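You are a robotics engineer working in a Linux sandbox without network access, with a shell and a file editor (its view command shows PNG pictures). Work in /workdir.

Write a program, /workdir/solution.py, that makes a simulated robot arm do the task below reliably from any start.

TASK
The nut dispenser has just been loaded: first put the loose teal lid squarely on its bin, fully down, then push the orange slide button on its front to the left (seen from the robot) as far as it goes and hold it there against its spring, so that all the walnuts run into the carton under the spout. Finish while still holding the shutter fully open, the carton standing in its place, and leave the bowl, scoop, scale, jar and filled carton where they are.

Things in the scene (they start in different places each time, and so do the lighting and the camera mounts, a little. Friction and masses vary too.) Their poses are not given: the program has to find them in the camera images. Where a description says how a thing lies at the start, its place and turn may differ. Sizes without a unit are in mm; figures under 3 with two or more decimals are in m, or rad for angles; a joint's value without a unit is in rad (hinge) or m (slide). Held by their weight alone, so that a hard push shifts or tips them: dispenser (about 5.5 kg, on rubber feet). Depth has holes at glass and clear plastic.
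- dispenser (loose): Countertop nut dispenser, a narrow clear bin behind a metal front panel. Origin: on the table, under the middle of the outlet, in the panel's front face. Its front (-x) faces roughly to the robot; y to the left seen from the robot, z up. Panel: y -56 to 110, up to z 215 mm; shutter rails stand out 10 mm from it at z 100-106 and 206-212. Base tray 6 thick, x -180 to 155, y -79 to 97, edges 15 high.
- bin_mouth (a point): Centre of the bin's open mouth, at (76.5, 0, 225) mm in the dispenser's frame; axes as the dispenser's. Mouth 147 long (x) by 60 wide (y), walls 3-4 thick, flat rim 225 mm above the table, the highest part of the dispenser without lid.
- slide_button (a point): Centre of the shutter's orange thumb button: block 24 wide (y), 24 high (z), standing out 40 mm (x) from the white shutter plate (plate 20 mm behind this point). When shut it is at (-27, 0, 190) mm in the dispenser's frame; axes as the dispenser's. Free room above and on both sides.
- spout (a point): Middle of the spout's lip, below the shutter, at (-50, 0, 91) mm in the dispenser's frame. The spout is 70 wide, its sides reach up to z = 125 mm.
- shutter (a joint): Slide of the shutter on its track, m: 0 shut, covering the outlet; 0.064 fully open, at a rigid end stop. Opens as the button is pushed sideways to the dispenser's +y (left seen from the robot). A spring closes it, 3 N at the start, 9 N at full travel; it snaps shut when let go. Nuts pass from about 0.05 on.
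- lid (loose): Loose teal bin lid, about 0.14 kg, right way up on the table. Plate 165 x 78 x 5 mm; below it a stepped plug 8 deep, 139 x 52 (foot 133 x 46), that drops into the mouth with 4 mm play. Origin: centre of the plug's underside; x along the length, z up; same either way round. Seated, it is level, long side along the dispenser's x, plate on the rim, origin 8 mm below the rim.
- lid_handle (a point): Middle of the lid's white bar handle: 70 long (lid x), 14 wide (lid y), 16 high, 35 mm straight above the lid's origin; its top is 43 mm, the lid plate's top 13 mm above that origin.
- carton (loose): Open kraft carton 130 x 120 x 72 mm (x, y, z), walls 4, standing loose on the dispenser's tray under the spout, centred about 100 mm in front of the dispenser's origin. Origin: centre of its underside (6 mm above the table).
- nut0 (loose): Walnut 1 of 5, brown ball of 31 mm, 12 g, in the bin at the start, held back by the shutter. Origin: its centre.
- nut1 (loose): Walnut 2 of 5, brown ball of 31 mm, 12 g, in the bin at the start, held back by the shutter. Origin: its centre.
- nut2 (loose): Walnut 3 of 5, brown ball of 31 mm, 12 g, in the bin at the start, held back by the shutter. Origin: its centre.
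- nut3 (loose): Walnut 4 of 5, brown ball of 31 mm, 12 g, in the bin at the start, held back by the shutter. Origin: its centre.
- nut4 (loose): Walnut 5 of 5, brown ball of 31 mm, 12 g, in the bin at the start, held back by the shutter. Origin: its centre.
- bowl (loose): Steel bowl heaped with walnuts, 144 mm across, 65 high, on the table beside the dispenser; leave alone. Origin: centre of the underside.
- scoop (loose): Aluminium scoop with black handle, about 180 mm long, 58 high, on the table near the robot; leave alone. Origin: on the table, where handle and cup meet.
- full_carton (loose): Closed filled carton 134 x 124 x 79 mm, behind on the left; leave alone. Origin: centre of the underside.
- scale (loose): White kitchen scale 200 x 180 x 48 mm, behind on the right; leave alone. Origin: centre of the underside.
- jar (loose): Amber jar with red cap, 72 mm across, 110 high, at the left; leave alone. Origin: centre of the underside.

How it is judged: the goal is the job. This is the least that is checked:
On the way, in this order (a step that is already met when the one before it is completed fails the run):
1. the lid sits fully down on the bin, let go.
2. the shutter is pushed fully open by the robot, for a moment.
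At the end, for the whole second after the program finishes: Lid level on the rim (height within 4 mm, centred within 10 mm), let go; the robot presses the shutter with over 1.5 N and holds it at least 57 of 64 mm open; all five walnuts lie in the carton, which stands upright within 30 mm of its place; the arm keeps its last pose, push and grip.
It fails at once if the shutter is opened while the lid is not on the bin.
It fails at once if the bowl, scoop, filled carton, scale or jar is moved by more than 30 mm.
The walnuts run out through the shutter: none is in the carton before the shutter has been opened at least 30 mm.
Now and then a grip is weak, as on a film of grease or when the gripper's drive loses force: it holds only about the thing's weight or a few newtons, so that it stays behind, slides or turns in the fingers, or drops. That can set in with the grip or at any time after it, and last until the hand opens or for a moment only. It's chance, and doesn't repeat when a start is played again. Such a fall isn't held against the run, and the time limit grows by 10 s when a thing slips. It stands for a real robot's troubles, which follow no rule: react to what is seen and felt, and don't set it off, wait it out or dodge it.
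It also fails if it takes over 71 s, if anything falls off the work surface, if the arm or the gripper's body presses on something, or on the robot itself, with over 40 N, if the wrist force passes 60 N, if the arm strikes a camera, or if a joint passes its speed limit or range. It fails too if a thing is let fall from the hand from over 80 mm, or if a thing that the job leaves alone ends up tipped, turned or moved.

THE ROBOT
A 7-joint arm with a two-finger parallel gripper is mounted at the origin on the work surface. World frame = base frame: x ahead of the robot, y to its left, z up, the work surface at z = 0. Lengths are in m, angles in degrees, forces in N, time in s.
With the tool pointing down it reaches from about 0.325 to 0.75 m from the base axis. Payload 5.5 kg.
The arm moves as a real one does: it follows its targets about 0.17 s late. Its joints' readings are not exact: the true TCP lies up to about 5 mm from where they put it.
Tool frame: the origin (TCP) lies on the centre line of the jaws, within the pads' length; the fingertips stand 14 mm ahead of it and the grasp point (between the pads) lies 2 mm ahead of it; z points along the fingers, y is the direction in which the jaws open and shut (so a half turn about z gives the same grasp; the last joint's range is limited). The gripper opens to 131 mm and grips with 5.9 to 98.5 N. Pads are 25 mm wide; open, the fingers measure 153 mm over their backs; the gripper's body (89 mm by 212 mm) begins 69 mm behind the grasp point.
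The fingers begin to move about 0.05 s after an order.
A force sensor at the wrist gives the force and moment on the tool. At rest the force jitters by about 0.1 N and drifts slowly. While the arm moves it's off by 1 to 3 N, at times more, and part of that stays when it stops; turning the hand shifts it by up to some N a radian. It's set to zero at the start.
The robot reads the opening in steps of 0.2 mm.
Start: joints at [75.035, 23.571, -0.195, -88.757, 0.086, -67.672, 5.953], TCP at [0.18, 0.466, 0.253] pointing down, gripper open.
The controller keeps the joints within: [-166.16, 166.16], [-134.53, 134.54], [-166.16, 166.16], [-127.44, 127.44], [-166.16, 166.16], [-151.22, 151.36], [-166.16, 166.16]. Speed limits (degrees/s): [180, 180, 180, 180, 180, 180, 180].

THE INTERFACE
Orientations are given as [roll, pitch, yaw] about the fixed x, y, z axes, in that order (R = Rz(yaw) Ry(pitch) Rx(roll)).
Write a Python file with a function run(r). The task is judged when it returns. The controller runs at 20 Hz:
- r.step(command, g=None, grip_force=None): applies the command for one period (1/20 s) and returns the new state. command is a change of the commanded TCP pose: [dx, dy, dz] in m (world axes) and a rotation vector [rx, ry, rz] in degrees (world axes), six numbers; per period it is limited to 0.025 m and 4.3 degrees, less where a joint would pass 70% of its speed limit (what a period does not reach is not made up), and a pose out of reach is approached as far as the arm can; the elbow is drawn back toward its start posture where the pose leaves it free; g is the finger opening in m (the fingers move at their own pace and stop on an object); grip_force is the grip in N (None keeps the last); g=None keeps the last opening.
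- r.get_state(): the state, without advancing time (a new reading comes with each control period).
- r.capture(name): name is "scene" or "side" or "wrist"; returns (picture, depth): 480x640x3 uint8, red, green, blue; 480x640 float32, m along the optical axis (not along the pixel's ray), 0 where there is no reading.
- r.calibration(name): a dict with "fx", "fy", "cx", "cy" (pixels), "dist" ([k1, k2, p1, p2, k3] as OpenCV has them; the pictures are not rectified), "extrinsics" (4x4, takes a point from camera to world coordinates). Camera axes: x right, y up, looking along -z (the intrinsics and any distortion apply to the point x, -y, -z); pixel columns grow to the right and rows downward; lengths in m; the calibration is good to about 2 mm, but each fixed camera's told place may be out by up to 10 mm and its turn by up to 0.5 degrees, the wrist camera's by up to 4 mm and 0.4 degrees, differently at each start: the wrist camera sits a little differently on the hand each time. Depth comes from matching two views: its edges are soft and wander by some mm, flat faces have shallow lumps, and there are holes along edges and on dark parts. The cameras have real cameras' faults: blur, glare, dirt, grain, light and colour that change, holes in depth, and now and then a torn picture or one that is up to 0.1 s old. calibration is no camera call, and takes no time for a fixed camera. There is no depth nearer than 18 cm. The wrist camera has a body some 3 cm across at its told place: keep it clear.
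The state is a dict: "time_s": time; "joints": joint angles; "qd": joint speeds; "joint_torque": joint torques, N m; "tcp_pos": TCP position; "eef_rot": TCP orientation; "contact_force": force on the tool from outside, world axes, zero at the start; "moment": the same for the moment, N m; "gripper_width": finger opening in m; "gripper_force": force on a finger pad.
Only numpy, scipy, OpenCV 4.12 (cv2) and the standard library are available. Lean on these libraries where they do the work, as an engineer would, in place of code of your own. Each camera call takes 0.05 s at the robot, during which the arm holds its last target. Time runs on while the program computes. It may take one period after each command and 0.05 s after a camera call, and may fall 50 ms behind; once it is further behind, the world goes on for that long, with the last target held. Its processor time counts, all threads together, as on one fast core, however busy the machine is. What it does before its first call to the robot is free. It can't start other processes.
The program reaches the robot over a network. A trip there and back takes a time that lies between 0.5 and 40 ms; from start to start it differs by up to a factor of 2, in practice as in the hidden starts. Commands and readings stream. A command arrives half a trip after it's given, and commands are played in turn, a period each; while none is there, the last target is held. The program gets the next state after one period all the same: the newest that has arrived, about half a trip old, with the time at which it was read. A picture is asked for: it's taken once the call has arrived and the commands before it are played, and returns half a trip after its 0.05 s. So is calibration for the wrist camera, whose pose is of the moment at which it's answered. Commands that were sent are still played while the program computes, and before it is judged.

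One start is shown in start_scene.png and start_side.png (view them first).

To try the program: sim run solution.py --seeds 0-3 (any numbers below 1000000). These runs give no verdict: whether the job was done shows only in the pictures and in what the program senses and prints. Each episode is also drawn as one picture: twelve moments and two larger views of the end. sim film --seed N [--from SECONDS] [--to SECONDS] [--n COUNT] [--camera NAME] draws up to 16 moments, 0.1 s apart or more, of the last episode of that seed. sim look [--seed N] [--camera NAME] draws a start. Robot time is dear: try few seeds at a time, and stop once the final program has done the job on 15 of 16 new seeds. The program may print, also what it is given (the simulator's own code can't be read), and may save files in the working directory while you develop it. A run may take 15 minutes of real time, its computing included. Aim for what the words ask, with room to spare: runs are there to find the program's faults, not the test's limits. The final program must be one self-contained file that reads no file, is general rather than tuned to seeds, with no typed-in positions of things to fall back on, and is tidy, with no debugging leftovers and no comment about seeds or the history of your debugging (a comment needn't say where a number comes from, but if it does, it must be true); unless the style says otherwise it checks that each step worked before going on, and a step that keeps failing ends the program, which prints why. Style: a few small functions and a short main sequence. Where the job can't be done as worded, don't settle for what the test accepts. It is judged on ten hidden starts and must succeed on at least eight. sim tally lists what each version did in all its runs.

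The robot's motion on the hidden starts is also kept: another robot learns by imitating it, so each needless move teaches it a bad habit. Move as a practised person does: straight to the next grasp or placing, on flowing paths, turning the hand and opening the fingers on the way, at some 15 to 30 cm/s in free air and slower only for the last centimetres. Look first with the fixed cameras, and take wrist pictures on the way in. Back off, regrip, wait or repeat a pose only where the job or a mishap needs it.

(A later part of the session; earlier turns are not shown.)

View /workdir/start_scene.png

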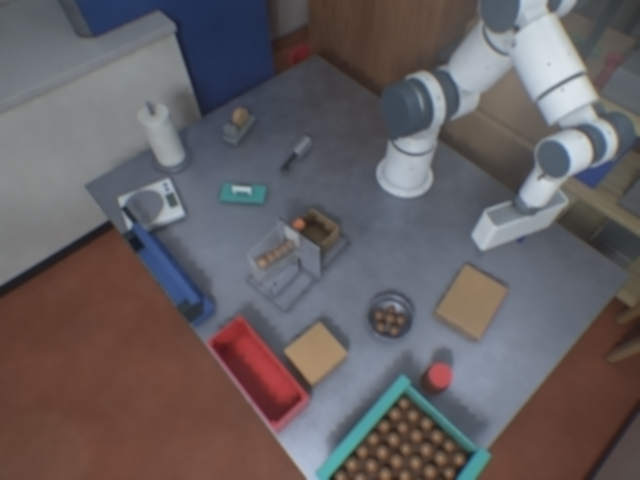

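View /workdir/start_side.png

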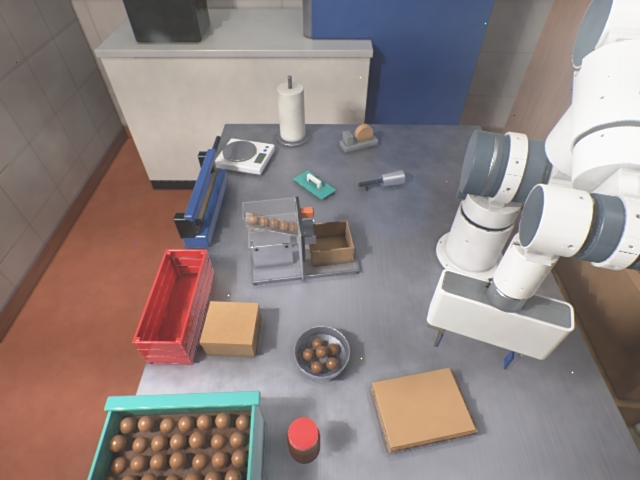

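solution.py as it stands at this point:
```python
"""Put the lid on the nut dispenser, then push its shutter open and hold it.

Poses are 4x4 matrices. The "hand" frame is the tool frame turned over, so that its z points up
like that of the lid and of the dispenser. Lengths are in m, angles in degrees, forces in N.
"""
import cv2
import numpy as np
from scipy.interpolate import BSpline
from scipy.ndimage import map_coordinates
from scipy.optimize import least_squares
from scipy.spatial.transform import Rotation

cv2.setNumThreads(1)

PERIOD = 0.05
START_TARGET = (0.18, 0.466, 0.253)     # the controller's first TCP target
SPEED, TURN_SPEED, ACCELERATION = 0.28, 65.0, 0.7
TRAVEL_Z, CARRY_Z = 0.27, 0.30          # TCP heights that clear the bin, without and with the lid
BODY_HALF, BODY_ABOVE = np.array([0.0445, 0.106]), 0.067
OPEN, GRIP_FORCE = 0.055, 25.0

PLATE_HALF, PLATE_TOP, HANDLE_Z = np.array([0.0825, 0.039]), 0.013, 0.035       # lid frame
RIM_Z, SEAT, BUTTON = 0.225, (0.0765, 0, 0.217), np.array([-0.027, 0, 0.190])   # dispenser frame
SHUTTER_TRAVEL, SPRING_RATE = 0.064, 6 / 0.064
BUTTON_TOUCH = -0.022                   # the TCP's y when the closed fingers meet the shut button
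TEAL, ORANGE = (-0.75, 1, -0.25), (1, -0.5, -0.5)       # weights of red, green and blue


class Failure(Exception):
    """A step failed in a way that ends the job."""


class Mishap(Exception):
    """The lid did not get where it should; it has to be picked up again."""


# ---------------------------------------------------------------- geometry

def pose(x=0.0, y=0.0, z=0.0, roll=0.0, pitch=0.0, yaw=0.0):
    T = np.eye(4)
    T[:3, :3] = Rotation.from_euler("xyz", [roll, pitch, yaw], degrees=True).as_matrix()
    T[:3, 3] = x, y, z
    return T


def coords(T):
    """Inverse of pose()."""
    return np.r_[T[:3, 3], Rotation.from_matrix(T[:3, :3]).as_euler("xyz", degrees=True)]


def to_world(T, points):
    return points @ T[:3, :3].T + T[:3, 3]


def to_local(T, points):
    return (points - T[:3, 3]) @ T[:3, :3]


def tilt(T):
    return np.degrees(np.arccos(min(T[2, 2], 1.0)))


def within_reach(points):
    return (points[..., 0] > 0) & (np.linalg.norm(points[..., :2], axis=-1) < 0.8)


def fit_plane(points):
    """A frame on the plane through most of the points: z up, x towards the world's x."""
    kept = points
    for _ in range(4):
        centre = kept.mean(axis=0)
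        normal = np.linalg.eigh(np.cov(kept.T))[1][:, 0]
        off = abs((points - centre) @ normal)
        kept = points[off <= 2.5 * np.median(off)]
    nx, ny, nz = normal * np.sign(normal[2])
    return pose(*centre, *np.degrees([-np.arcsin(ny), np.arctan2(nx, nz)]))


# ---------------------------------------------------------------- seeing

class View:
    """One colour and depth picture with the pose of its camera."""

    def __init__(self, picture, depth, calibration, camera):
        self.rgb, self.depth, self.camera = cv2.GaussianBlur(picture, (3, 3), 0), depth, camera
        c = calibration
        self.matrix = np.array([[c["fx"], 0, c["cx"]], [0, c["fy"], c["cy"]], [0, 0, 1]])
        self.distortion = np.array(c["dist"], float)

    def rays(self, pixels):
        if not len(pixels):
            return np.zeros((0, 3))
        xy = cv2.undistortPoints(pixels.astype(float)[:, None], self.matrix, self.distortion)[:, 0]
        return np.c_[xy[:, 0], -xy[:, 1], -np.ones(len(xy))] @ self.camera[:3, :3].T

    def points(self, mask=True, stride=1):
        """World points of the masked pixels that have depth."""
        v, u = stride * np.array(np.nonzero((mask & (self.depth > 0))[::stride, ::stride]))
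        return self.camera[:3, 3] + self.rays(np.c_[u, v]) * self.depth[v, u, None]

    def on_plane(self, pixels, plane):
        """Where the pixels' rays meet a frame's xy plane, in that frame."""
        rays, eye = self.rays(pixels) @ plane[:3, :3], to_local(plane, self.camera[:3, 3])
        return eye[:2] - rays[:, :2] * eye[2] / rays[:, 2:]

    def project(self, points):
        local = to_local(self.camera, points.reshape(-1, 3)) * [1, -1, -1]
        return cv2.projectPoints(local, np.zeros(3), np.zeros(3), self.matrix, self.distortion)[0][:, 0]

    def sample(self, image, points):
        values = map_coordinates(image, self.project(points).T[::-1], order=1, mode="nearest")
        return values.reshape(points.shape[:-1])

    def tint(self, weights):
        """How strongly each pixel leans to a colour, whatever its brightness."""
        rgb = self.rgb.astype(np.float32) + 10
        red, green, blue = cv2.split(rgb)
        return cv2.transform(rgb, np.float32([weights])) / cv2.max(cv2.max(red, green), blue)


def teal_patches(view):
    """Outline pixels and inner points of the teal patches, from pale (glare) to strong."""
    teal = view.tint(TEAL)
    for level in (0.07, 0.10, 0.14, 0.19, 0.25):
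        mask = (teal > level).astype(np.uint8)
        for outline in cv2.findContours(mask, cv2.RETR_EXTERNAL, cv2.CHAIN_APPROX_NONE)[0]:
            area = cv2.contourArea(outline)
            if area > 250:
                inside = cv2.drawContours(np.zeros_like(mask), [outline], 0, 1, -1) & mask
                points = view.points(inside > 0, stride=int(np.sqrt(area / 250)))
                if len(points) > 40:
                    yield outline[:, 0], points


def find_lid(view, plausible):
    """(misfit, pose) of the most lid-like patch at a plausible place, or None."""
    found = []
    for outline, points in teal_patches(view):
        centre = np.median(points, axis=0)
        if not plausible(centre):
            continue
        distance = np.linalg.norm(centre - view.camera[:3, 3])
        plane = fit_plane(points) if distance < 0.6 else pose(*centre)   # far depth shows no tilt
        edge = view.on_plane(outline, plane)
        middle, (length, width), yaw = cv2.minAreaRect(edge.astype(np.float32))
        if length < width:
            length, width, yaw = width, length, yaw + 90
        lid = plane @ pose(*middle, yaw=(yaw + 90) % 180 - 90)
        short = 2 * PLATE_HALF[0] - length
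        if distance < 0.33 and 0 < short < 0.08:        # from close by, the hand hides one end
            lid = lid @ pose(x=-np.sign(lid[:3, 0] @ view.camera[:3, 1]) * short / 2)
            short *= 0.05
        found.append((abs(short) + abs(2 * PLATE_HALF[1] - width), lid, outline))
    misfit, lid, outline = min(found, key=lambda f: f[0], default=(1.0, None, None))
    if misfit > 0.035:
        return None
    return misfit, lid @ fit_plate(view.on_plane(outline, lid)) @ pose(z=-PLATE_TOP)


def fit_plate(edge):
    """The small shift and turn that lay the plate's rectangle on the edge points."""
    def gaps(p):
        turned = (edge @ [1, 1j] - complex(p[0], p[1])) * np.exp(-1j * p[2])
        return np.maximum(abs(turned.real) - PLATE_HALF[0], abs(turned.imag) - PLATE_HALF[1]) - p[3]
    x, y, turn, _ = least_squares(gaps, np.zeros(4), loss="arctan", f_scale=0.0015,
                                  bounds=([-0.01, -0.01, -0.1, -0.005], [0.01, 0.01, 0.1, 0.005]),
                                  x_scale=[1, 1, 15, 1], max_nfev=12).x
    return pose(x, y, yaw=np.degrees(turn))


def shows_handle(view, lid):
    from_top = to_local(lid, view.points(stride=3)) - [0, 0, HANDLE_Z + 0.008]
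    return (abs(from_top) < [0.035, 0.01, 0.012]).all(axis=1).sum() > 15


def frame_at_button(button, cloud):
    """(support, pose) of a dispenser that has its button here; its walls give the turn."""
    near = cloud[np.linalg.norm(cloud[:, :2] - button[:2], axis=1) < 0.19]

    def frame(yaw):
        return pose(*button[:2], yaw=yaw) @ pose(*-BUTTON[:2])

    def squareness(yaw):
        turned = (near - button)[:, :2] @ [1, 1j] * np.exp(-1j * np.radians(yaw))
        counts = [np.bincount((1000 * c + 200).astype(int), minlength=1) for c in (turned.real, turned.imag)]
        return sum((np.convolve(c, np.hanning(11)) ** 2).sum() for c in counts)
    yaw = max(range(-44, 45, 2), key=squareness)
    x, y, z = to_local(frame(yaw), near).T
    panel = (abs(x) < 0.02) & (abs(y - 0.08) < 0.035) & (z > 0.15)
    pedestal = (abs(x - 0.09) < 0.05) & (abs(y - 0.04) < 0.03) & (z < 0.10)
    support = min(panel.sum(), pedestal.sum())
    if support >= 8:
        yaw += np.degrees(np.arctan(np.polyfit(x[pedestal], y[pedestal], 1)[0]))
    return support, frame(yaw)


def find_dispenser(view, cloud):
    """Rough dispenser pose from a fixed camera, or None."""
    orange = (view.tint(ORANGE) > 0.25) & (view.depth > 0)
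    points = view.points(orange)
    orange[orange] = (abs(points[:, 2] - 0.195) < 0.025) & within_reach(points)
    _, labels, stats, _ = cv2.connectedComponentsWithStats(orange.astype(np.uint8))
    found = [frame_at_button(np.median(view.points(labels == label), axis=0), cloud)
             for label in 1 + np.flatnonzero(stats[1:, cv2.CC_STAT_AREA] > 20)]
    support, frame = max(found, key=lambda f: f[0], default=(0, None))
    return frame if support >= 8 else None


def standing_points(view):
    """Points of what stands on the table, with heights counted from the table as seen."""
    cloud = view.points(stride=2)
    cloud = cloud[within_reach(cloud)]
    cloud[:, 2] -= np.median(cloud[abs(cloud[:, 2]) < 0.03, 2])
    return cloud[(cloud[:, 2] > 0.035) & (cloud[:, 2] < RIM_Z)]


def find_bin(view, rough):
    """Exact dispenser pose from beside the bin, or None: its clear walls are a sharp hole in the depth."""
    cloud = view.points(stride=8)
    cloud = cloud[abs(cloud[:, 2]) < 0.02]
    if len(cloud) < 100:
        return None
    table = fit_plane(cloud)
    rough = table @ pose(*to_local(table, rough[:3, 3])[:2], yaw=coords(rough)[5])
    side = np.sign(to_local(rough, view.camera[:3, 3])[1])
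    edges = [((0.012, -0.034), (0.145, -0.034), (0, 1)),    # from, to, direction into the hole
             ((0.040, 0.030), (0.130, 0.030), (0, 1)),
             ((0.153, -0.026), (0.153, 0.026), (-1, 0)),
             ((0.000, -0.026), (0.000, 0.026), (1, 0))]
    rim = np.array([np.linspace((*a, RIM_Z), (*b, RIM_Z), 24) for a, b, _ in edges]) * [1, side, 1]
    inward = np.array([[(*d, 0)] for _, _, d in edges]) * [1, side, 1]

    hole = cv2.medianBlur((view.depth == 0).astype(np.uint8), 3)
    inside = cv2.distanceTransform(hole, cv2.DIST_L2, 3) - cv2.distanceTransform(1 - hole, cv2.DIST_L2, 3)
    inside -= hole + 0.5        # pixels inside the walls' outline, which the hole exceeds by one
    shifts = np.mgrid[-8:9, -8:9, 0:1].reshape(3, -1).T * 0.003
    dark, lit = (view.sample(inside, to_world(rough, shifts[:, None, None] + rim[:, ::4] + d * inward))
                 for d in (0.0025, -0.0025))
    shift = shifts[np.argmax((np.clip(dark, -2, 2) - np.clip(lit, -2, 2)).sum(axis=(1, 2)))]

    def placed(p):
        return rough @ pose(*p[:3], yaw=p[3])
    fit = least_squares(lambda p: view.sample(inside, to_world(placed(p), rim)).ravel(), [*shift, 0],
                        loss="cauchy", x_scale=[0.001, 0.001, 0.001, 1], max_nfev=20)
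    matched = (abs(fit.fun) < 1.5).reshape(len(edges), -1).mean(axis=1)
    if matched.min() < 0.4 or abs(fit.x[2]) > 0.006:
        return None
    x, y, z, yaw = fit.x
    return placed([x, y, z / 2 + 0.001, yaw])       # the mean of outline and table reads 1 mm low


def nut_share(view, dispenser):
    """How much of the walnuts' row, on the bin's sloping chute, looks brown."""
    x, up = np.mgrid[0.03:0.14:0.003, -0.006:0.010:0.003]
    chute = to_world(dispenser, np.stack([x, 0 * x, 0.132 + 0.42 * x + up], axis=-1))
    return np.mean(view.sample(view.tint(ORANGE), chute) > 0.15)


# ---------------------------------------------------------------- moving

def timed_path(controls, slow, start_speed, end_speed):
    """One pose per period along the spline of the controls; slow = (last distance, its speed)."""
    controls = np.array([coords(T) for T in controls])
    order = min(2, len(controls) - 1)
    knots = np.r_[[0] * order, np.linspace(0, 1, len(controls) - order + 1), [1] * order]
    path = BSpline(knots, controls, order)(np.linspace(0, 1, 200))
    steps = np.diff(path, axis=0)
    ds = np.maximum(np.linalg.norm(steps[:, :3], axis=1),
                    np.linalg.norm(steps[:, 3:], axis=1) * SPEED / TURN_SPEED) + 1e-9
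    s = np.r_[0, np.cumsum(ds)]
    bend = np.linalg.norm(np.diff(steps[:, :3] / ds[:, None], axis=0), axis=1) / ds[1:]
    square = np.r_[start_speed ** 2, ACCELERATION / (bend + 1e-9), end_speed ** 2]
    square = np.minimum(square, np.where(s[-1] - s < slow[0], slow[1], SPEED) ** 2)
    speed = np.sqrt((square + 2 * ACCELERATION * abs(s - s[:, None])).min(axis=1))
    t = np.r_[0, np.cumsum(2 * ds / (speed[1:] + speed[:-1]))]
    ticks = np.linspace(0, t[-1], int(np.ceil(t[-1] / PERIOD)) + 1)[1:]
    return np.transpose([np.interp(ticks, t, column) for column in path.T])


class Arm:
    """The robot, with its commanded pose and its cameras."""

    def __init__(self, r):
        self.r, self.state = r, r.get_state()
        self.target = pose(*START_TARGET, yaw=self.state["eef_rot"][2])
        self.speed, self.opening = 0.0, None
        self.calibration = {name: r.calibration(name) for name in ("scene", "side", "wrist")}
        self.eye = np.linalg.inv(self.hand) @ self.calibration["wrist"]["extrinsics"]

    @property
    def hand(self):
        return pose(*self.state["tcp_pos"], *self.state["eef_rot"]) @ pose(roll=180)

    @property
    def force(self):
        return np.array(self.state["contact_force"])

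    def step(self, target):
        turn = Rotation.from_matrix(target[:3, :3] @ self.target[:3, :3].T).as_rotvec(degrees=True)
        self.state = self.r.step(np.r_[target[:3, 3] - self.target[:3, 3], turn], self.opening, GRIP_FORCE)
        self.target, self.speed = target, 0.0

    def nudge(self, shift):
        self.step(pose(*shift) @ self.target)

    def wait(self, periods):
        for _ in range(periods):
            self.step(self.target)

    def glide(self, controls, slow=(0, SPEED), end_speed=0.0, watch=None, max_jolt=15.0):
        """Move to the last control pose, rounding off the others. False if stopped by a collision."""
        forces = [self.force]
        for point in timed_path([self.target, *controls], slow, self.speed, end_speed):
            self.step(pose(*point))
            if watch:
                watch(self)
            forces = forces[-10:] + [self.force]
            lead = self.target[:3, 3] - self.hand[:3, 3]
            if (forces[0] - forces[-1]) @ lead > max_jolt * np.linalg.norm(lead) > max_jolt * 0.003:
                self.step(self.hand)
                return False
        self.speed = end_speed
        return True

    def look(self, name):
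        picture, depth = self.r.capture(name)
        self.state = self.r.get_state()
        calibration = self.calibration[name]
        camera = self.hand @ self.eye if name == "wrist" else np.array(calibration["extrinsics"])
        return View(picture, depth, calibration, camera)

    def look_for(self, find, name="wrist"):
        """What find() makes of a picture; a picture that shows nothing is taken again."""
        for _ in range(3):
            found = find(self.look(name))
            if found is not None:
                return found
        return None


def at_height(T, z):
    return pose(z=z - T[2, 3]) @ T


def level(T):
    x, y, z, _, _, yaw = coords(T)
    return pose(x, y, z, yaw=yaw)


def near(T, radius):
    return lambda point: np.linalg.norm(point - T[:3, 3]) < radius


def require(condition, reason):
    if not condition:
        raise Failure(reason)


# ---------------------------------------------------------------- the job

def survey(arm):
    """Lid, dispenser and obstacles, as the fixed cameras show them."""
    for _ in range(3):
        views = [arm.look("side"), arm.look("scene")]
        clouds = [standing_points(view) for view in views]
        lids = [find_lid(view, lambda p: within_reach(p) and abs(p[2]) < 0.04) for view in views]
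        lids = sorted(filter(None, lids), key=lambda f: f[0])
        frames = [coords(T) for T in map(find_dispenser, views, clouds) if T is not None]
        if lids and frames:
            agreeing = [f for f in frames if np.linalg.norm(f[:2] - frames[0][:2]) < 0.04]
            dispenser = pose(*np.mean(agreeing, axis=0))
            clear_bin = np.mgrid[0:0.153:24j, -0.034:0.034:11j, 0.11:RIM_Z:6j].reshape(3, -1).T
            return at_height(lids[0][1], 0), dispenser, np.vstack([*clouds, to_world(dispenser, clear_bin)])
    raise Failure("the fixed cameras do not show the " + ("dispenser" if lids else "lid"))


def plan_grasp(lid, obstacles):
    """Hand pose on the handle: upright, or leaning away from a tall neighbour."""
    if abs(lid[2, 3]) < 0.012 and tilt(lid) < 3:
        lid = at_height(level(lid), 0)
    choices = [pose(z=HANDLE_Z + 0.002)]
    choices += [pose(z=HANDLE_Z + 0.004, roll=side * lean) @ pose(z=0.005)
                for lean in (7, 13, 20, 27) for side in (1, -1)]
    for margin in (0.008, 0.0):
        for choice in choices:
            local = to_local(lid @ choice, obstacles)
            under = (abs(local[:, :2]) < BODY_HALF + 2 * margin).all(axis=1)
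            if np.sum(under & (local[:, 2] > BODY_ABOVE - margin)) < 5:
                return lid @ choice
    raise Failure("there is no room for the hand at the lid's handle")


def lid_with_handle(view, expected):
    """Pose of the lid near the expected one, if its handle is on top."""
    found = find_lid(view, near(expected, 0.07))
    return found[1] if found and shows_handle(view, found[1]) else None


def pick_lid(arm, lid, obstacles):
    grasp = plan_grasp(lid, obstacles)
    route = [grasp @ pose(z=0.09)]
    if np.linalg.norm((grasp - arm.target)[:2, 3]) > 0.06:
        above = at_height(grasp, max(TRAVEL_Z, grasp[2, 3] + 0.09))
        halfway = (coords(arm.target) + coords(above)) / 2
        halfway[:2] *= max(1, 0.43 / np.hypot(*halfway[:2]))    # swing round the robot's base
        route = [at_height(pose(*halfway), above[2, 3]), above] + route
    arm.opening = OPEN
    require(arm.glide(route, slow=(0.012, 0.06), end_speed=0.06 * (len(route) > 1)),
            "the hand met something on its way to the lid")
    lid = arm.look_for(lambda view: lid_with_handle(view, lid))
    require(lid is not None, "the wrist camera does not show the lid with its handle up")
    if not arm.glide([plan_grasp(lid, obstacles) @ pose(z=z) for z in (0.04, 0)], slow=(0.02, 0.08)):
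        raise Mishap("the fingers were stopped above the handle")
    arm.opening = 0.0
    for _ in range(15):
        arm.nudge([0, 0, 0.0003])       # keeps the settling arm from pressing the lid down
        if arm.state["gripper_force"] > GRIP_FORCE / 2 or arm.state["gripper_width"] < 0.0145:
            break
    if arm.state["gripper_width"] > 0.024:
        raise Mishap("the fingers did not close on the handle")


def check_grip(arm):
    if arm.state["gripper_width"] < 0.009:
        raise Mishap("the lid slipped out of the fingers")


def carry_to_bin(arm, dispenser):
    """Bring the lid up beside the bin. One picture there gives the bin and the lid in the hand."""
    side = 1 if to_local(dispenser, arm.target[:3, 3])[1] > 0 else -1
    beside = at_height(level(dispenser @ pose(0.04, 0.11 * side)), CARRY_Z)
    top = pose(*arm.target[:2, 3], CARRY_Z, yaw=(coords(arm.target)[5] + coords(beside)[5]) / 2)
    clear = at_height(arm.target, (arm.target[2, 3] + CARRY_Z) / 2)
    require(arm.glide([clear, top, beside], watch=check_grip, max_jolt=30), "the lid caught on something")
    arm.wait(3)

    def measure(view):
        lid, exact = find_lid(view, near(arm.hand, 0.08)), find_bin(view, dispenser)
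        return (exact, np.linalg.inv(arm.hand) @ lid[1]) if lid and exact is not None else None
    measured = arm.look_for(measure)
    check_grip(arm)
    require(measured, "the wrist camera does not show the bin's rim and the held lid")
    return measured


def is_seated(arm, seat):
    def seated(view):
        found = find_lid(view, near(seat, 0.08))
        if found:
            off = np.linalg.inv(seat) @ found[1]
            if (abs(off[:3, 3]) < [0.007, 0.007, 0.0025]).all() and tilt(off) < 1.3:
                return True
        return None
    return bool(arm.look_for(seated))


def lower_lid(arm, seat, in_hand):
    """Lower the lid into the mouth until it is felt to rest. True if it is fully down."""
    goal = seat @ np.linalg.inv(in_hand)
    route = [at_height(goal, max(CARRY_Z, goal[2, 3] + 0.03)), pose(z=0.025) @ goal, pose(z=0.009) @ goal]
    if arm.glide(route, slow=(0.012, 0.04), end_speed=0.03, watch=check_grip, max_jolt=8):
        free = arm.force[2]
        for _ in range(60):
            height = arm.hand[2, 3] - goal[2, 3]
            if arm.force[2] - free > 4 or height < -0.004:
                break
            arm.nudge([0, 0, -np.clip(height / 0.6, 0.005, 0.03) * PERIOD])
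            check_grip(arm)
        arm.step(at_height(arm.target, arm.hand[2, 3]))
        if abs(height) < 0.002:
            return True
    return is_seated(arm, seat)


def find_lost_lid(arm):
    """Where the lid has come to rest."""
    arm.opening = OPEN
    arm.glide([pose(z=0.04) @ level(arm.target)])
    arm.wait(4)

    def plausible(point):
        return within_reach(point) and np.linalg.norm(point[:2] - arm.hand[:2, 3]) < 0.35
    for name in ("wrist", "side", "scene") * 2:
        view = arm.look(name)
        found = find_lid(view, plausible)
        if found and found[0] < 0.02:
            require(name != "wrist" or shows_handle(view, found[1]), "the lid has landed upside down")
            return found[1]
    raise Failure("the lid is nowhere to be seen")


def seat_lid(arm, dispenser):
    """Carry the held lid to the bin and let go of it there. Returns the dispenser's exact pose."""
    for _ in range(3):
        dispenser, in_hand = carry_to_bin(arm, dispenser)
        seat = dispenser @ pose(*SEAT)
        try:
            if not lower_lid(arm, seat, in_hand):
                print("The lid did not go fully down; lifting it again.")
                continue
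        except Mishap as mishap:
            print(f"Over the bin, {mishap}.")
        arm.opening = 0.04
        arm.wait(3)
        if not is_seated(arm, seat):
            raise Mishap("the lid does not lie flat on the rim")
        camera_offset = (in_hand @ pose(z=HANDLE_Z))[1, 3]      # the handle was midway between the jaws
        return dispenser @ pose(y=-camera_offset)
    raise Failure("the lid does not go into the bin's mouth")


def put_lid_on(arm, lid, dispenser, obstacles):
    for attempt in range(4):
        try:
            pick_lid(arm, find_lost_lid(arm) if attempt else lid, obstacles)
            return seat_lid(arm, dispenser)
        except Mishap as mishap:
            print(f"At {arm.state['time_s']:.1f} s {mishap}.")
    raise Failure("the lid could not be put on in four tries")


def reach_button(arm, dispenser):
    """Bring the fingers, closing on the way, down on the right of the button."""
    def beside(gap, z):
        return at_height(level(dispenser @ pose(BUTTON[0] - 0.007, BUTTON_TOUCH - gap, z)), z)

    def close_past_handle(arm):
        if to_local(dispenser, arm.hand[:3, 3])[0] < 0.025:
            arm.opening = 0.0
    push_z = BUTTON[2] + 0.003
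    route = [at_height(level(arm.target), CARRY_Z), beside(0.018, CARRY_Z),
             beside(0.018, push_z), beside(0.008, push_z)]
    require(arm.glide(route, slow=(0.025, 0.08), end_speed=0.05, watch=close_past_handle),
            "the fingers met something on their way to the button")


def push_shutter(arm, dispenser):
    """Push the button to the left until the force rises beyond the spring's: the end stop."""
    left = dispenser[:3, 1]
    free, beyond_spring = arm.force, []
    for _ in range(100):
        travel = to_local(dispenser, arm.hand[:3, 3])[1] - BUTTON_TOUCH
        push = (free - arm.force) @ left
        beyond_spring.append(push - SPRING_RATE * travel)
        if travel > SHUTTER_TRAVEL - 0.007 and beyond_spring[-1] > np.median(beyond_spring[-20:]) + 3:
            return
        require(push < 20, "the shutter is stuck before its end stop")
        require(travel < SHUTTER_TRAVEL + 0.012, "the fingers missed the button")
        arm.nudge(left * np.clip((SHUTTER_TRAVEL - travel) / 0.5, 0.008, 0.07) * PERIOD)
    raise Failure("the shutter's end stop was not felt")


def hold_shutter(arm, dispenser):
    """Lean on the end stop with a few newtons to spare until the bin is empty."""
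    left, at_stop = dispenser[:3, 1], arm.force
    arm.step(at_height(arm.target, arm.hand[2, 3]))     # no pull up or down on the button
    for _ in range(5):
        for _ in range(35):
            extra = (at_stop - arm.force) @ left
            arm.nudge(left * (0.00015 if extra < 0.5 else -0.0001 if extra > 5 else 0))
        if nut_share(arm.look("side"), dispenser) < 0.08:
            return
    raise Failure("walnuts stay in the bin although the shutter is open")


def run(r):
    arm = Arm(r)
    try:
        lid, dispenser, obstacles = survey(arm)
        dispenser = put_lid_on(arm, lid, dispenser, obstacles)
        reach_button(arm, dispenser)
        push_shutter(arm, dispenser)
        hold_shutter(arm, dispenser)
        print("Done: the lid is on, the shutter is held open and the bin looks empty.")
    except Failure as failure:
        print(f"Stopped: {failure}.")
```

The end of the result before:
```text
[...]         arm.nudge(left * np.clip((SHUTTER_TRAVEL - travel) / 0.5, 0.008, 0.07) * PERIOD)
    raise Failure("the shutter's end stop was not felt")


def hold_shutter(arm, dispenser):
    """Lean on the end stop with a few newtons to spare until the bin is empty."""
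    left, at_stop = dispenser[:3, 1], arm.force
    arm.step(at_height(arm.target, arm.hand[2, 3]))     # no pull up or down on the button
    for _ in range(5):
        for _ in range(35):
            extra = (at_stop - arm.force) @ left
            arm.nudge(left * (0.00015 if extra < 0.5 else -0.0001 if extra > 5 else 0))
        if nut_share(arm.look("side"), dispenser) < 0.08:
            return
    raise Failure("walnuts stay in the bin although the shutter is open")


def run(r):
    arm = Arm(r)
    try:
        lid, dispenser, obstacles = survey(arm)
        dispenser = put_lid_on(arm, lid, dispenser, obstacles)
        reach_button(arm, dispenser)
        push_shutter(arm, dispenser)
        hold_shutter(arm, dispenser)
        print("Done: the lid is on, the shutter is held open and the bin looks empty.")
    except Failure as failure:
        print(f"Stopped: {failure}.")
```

```bash
cd /workdir; python3 - <<'E'
s=open('work.py').read()
def rep(a,b):
    global s
    assert a in s,a
    s=s.replace(a,b)
rep("    return frame if support >= 8 else None","    return frame @ pose(y=-0.008) if support >= 8 else None     # the cameras see the button's left face")
rep("np.mgrid[-8:9, -8:9, 0:1]","np.mgrid[-10:11, -10:11, 0:1]")
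rep('''    return found[1] if found and shows_handle(view, found[1]) else None
''','''    if not found or not shows_handle(view, found[1]):
        return None
    return found[1] @ pose(yaw=0 if found[1][:3, 0] @ expected[:3, 0] > 0 else 180)
''')
rep('''        if nut_share(arm.look''','''        require(extra > -4, "the fingers slipped off the button")
        if nut_share(arm.look''')
rep("    near = cloud[","    nearby = cloud["); rep("(near - button)","(nearby - button)"); rep("frame(yaw), near)","frame(yaw), nearby)")
a=s.index("def at_height"); b=s.index("def require"); c=s.index("# ---------------------------------------------------------------- the job")
geo,req=s[a:b],s[b:c]; s=s[:a]+s[c:]
rep("def within_reach",geo+"def within_reach")
rep("# ---------------------------------------------------------------- geometry",req+"# ---------------------------------------------------------------- geometry")
rep('def look_for(self, find, name="wrist"):\n        """What find() makes of a picture;','def look_for(self, find):\n        """What find() makes of a wrist picture;'); rep("find(self.look(name))",'find(self.look("wrist"))')
rep('def pick_lid(arm, lid, obstacles):\n','def pick_lid(arm, lid, obstacles):\n    """Grip the handle, correcting the aim with a wrist picture on the way down."""\n')
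open('work.py','w').write(s)
E
grep -v '#DBG' work.py > solution.py
cat > sheet.py <<'E'
import cv2,numpy as np,re
t=[]
for n,f in re.findall(r'seed (\d+) drawn, picture: (\S+)',open('out.txt').read()):
    a=cv2.imread(f); t.append(cv2.putText(np.hstack([a[675:1125,90:470],cv2.resize(a[790:1110,740:1030],(408,450))]),n,(5,28),0,1,(0,255,255),2))
cv2.imwrite('a.png',np.vstack([np.hstack(t[i:i+2]) for i in range(0,len(t),2)]))
E
sim run solution.py --seeds 100-107 | tee out.txt; python3 sheet.py
```

View /workdir/a.png

```text
seed 100: ran (18.08 s, 0.09 s of it while the program computed)
  peaks (forces smoothed over 0.04 s; joint_speed as a share of its limit): {'wrist_N': 24.89, 'joint_speed': 0.28}
  printed:
    Done: the lid is on, the shutter is held open and the bin looks empty.
seed 101: ran (15.15 s, 0.09 s of it while the program computed)
  peaks (forces smoothed over 0.04 s; joint_speed as a share of its limit): {'wrist_N': 20.81, 'joint_speed': 0.22}
  printed:
    Done: the lid is on, the shutter is held open and the bin looks empty.
seed 102: ran (15.65 s, 0.11 s of it while the program computed)
  peaks (forces smoothed over 0.04 s; joint_speed as a share of its limit): {'wrist_N': 18.87, 'joint_speed': 0.26}
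  printed:
    Done: the lid is on, the shutter is held open and the bin looks empty.
seed 103: ran (18.15 s, 0.1 s of it while the program computed)
  peaks (forces smoothed over 0.04 s; joint_speed as a share of its limit): {'wrist_N': 22.64, 'joint_speed': 0.28}
  printed:
    At 3.8 s the lid slipped out of the fingers.
    Done: the lid is on, the shutter is held open and the bin looks empty.
seed 104: ran (16.27 s, 0.08 s of it while the program computed)
  peaks (forces smoothed over 0.04 s; joint_speed as a share of its limit): {'wrist_N': 19.63, 'joint_speed': 0.4}
  printed:
    Done: the lid is on, the shutter is held open and the bin looks empty.
seed 105: ran (15.41 s, 0.12 s of it while the program computed)
  peaks (forces smoothed over 0.04 s; joint_speed as a share of its limit): {'wrist_N': 16.38, 'joint_speed': 0.26}
  printed:
    Done: the lid is on, the shutter is held open and the bin looks empty.
seed 106: ran (17.44 s, 0.1 s of it while the program computed)
  peaks (forces smoothed over 0.04 s; joint_speed as a share of its limit): {'wrist_N': 16.26, 'joint_speed': 0.29}
  printed:
    Done: the lid is on, the shutter is held open and the bin looks empty.
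seed 107: ran (17.41 s, 0.1 s of it while the program computed)
  peaks (forces smoothed over 0.04 s; joint_speed as a share of its limit): {'wrist_N': 20.58, 'joint_speed': 0.23}
  printed:
    Done: the lid is on, the shutter is held open and the bin looks empty.
seed 100 drawn, picture: /workdir/pics/film_50_100.png
seed 101 drawn, picture: /workdir/pics/film_50_101.png
seed 102 drawn, picture: /workdir/pics/film_50_102.png
seed 103 drawn, picture: /workdir/pics/film_50_103.png
seed 104 drawn, picture: /workdir/pics/film_50_104.png
seed 105 drawn, picture: /workdir/pics/film_50_105.png
seed 106 drawn, picture: /workdir/pics/film_50_106.png
seed 107 drawn, picture: /workdir/pics/film_50_107.png
8 run
```

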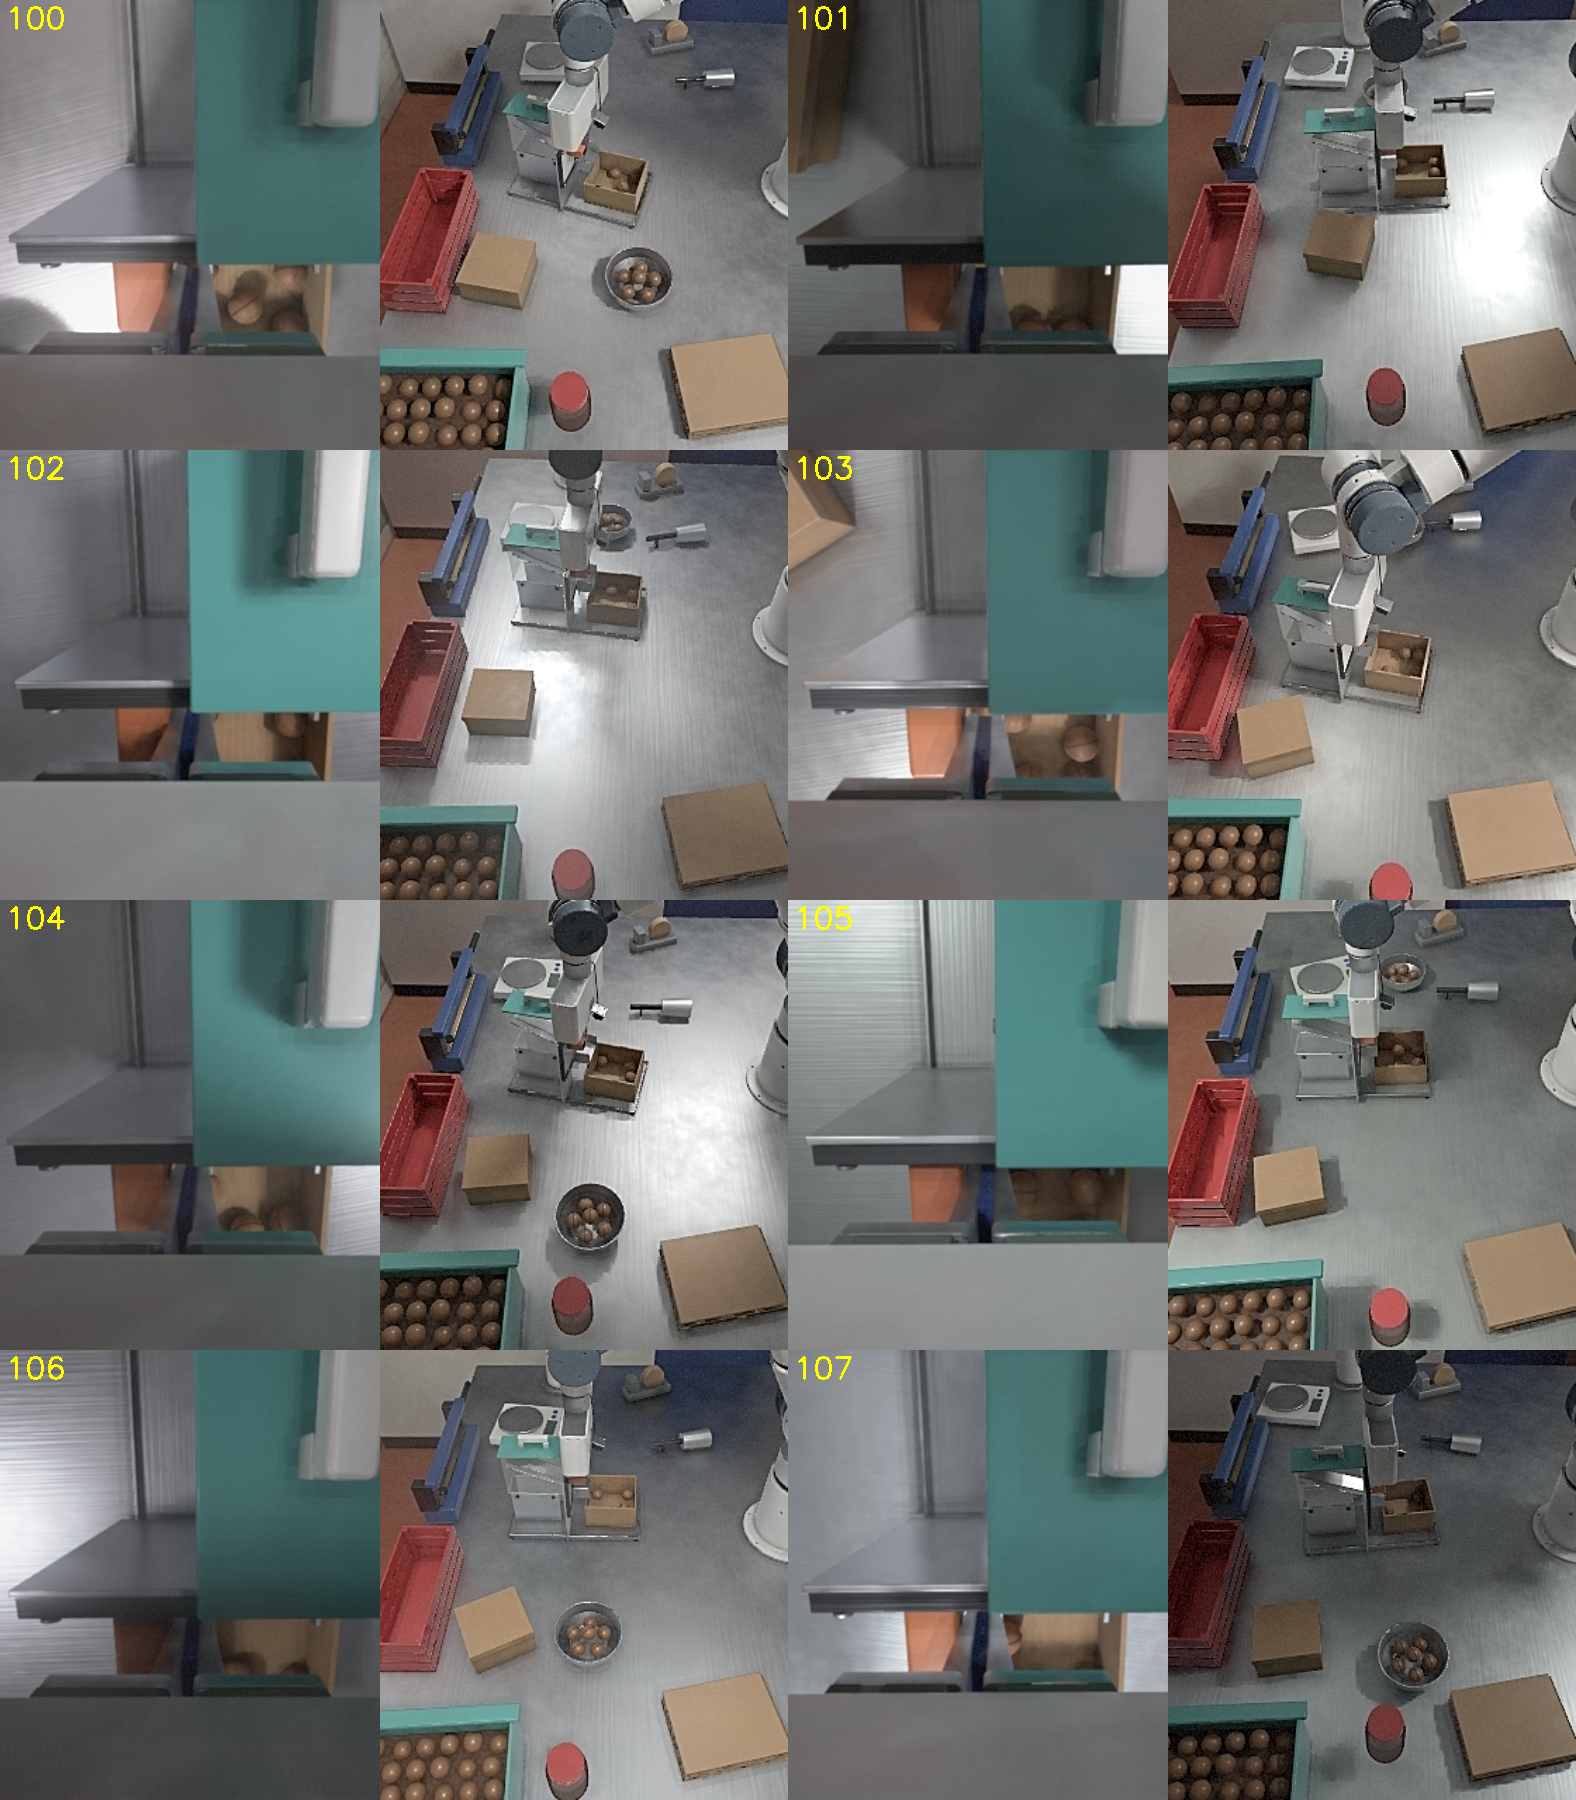

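```bash
cd /workdir; sim run solution.py --seeds 108-115 | tee out.txt; python3 sheet.py; sim tally | tail -30; grep -c DBG solution.py
```

View /workdir/a.png

```text
seed 108: ran (17.04 s, 0.13 s of it while the program computed)
  peaks (forces smoothed over 0.04 s; joint_speed as a share of its limit): {'wrist_N': 22.49, 'joint_speed': 0.23}
  printed:
    Done: the lid is on, the shutter is held open and the bin looks empty.
seed 109: ran (15.86 s, 0.07 s of it while the program computed)
  peaks (forces smoothed over 0.04 s; joint_speed as a share of its limit): {'wrist_N': 26.33, 'joint_speed': 0.29}
  printed:
    Done: the lid is on, the shutter is held open and the bin looks empty.
seed 110: ran (15.95 s, 0.1 s of it while the program computed)
  peaks (forces smoothed over 0.04 s; joint_speed as a share of its limit): {'wrist_N': 24.38, 'joint_speed': 0.28}
  printed:
    Done: the lid is on, the shutter is held open and the bin looks empty.
seed 111: ran (15.83 s, 0.11 s of it while the program computed)
  peaks (forces smoothed over 0.04 s; joint_speed as a share of its limit): {'wrist_N': 17.85, 'joint_speed': 0.25}
  printed:
    Done: the lid is on, the shutter is held open and the bin looks empty.
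seed 112: ran (16.29 s, 0.09 s of it while the program computed)
  peaks (forces smoothed over 0.04 s; joint_speed as a share of its limit): {'wrist_N': 17.39, 'joint_speed': 0.29}
  printed:
    Done: the lid is on, the shutter is held open and the bin looks empty.
seed 113: ran (16.8 s, 0.1 s of it while the program computed)
  peaks (forces smoothed over 0.04 s; joint_speed as a share of its limit): {'wrist_N': 21.57, 'joint_speed': 0.23}
  printed:
    Done: the lid is on, the shutter is held open and the bin looks empty.
seed 114: ran (15.93 s, 0.11 s of it while the program computed)
  peaks (forces smoothed over 0.04 s; joint_speed as a share of its limit): {'wrist_N': 19.03, 'joint_speed': 0.3}
  printed:
    Done: the lid is on, the shutter is held open and the bin looks empty.
seed 115: ran (17.06 s, 0.1 s of it while the program computed)
  peaks (forces smoothed over 0.04 s; joint_speed as a share of its limit): {'wrist_N': 18.13, 'joint_speed': 0.23}
  printed:
    Done: the lid is on, the shutter is held open and the bin looks empty.
seed 108 drawn, picture: /workdir/pics/film_58_108.png
seed 109 drawn, picture: /workdir/pics/film_58_109.png
seed 110 drawn, picture: /workdir/pics/film_58_110.png
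seed 111 drawn, picture: /workdir/pics/film_58_111.png
seed 112 drawn, picture: /workdir/pics/film_58_112.png
seed 113 drawn, picture: /workdir/pics/film_58_113.png
seed 114 drawn, picture: /workdir/pics/film_58_114.png
seed 115 drawn, picture: /workdir/pics/film_58_115.png
8 run
versions 1-2: 6 runs
version 3, grab.py: 16 runs, on seeds 4-19; peak wrist force 0 N, highest fall 0 mm, largest shift of a thing to be left alone 0 mm
version 4, ex.py: 3 runs, on seeds 4,8,16; peak wrist force 47 N, highest fall 12 mm, largest shift of a thing to be left alone 24 mm
version 5, id.py: 1 runs, on seeds 4; peak wrist force 2 N, highest fall 0 mm, largest shift of a thing to be left alone 0 mm
version 6, dev.py: 2 runs, on seeds 0,2; peak wrist force 24 N, highest fall 65 mm, largest shift of a thing to be left alone 5 mm
version 7, dev.py: 2 runs, on seeds 1,18; peak wrist force 20 N, highest fall 63 mm, largest shift of a thing to be left alone 8 mm
version 8, dev.py: 4 runs, on seeds 8,12,15,19; peak wrist force 19 N, highest fall 66 mm, largest shift of a thing to be left alone 22 mm
version 9, dev.py: 1 runs, on seeds 3; peak wrist force 22 N, highest fall 67 mm, largest shift of a thing to be left alone 6 mm
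version 10, dev.py: 1 runs, on seeds 10; peak wrist force 18 N, highest fall 55 mm, largest shift of a thing to be left alone 4 mm
version 11, dev.py: 1 runs, on seeds 14; peak wrist force 12 N, highest fall 208 mm, largest shift of a thing to be left alone 0 mm
version 12, dev.py: 4 runs, on seeds 0,13-14,17; peak wrist force 24 N, highest fall 176 mm, largest shift of a thing to be left alone 8 mm
version 13, dev.py: 1 runs, on seeds 14; peak wrist force 16 N, highest fall 65 mm, largest shift of a thing to be left alone 8 mm
version 14, solution.py as it stands: 16 runs, on seeds 100-115; peak wrist force 26 N, highest fall 68 mm, largest shift of a thing to be left alone 31 mm
0
```

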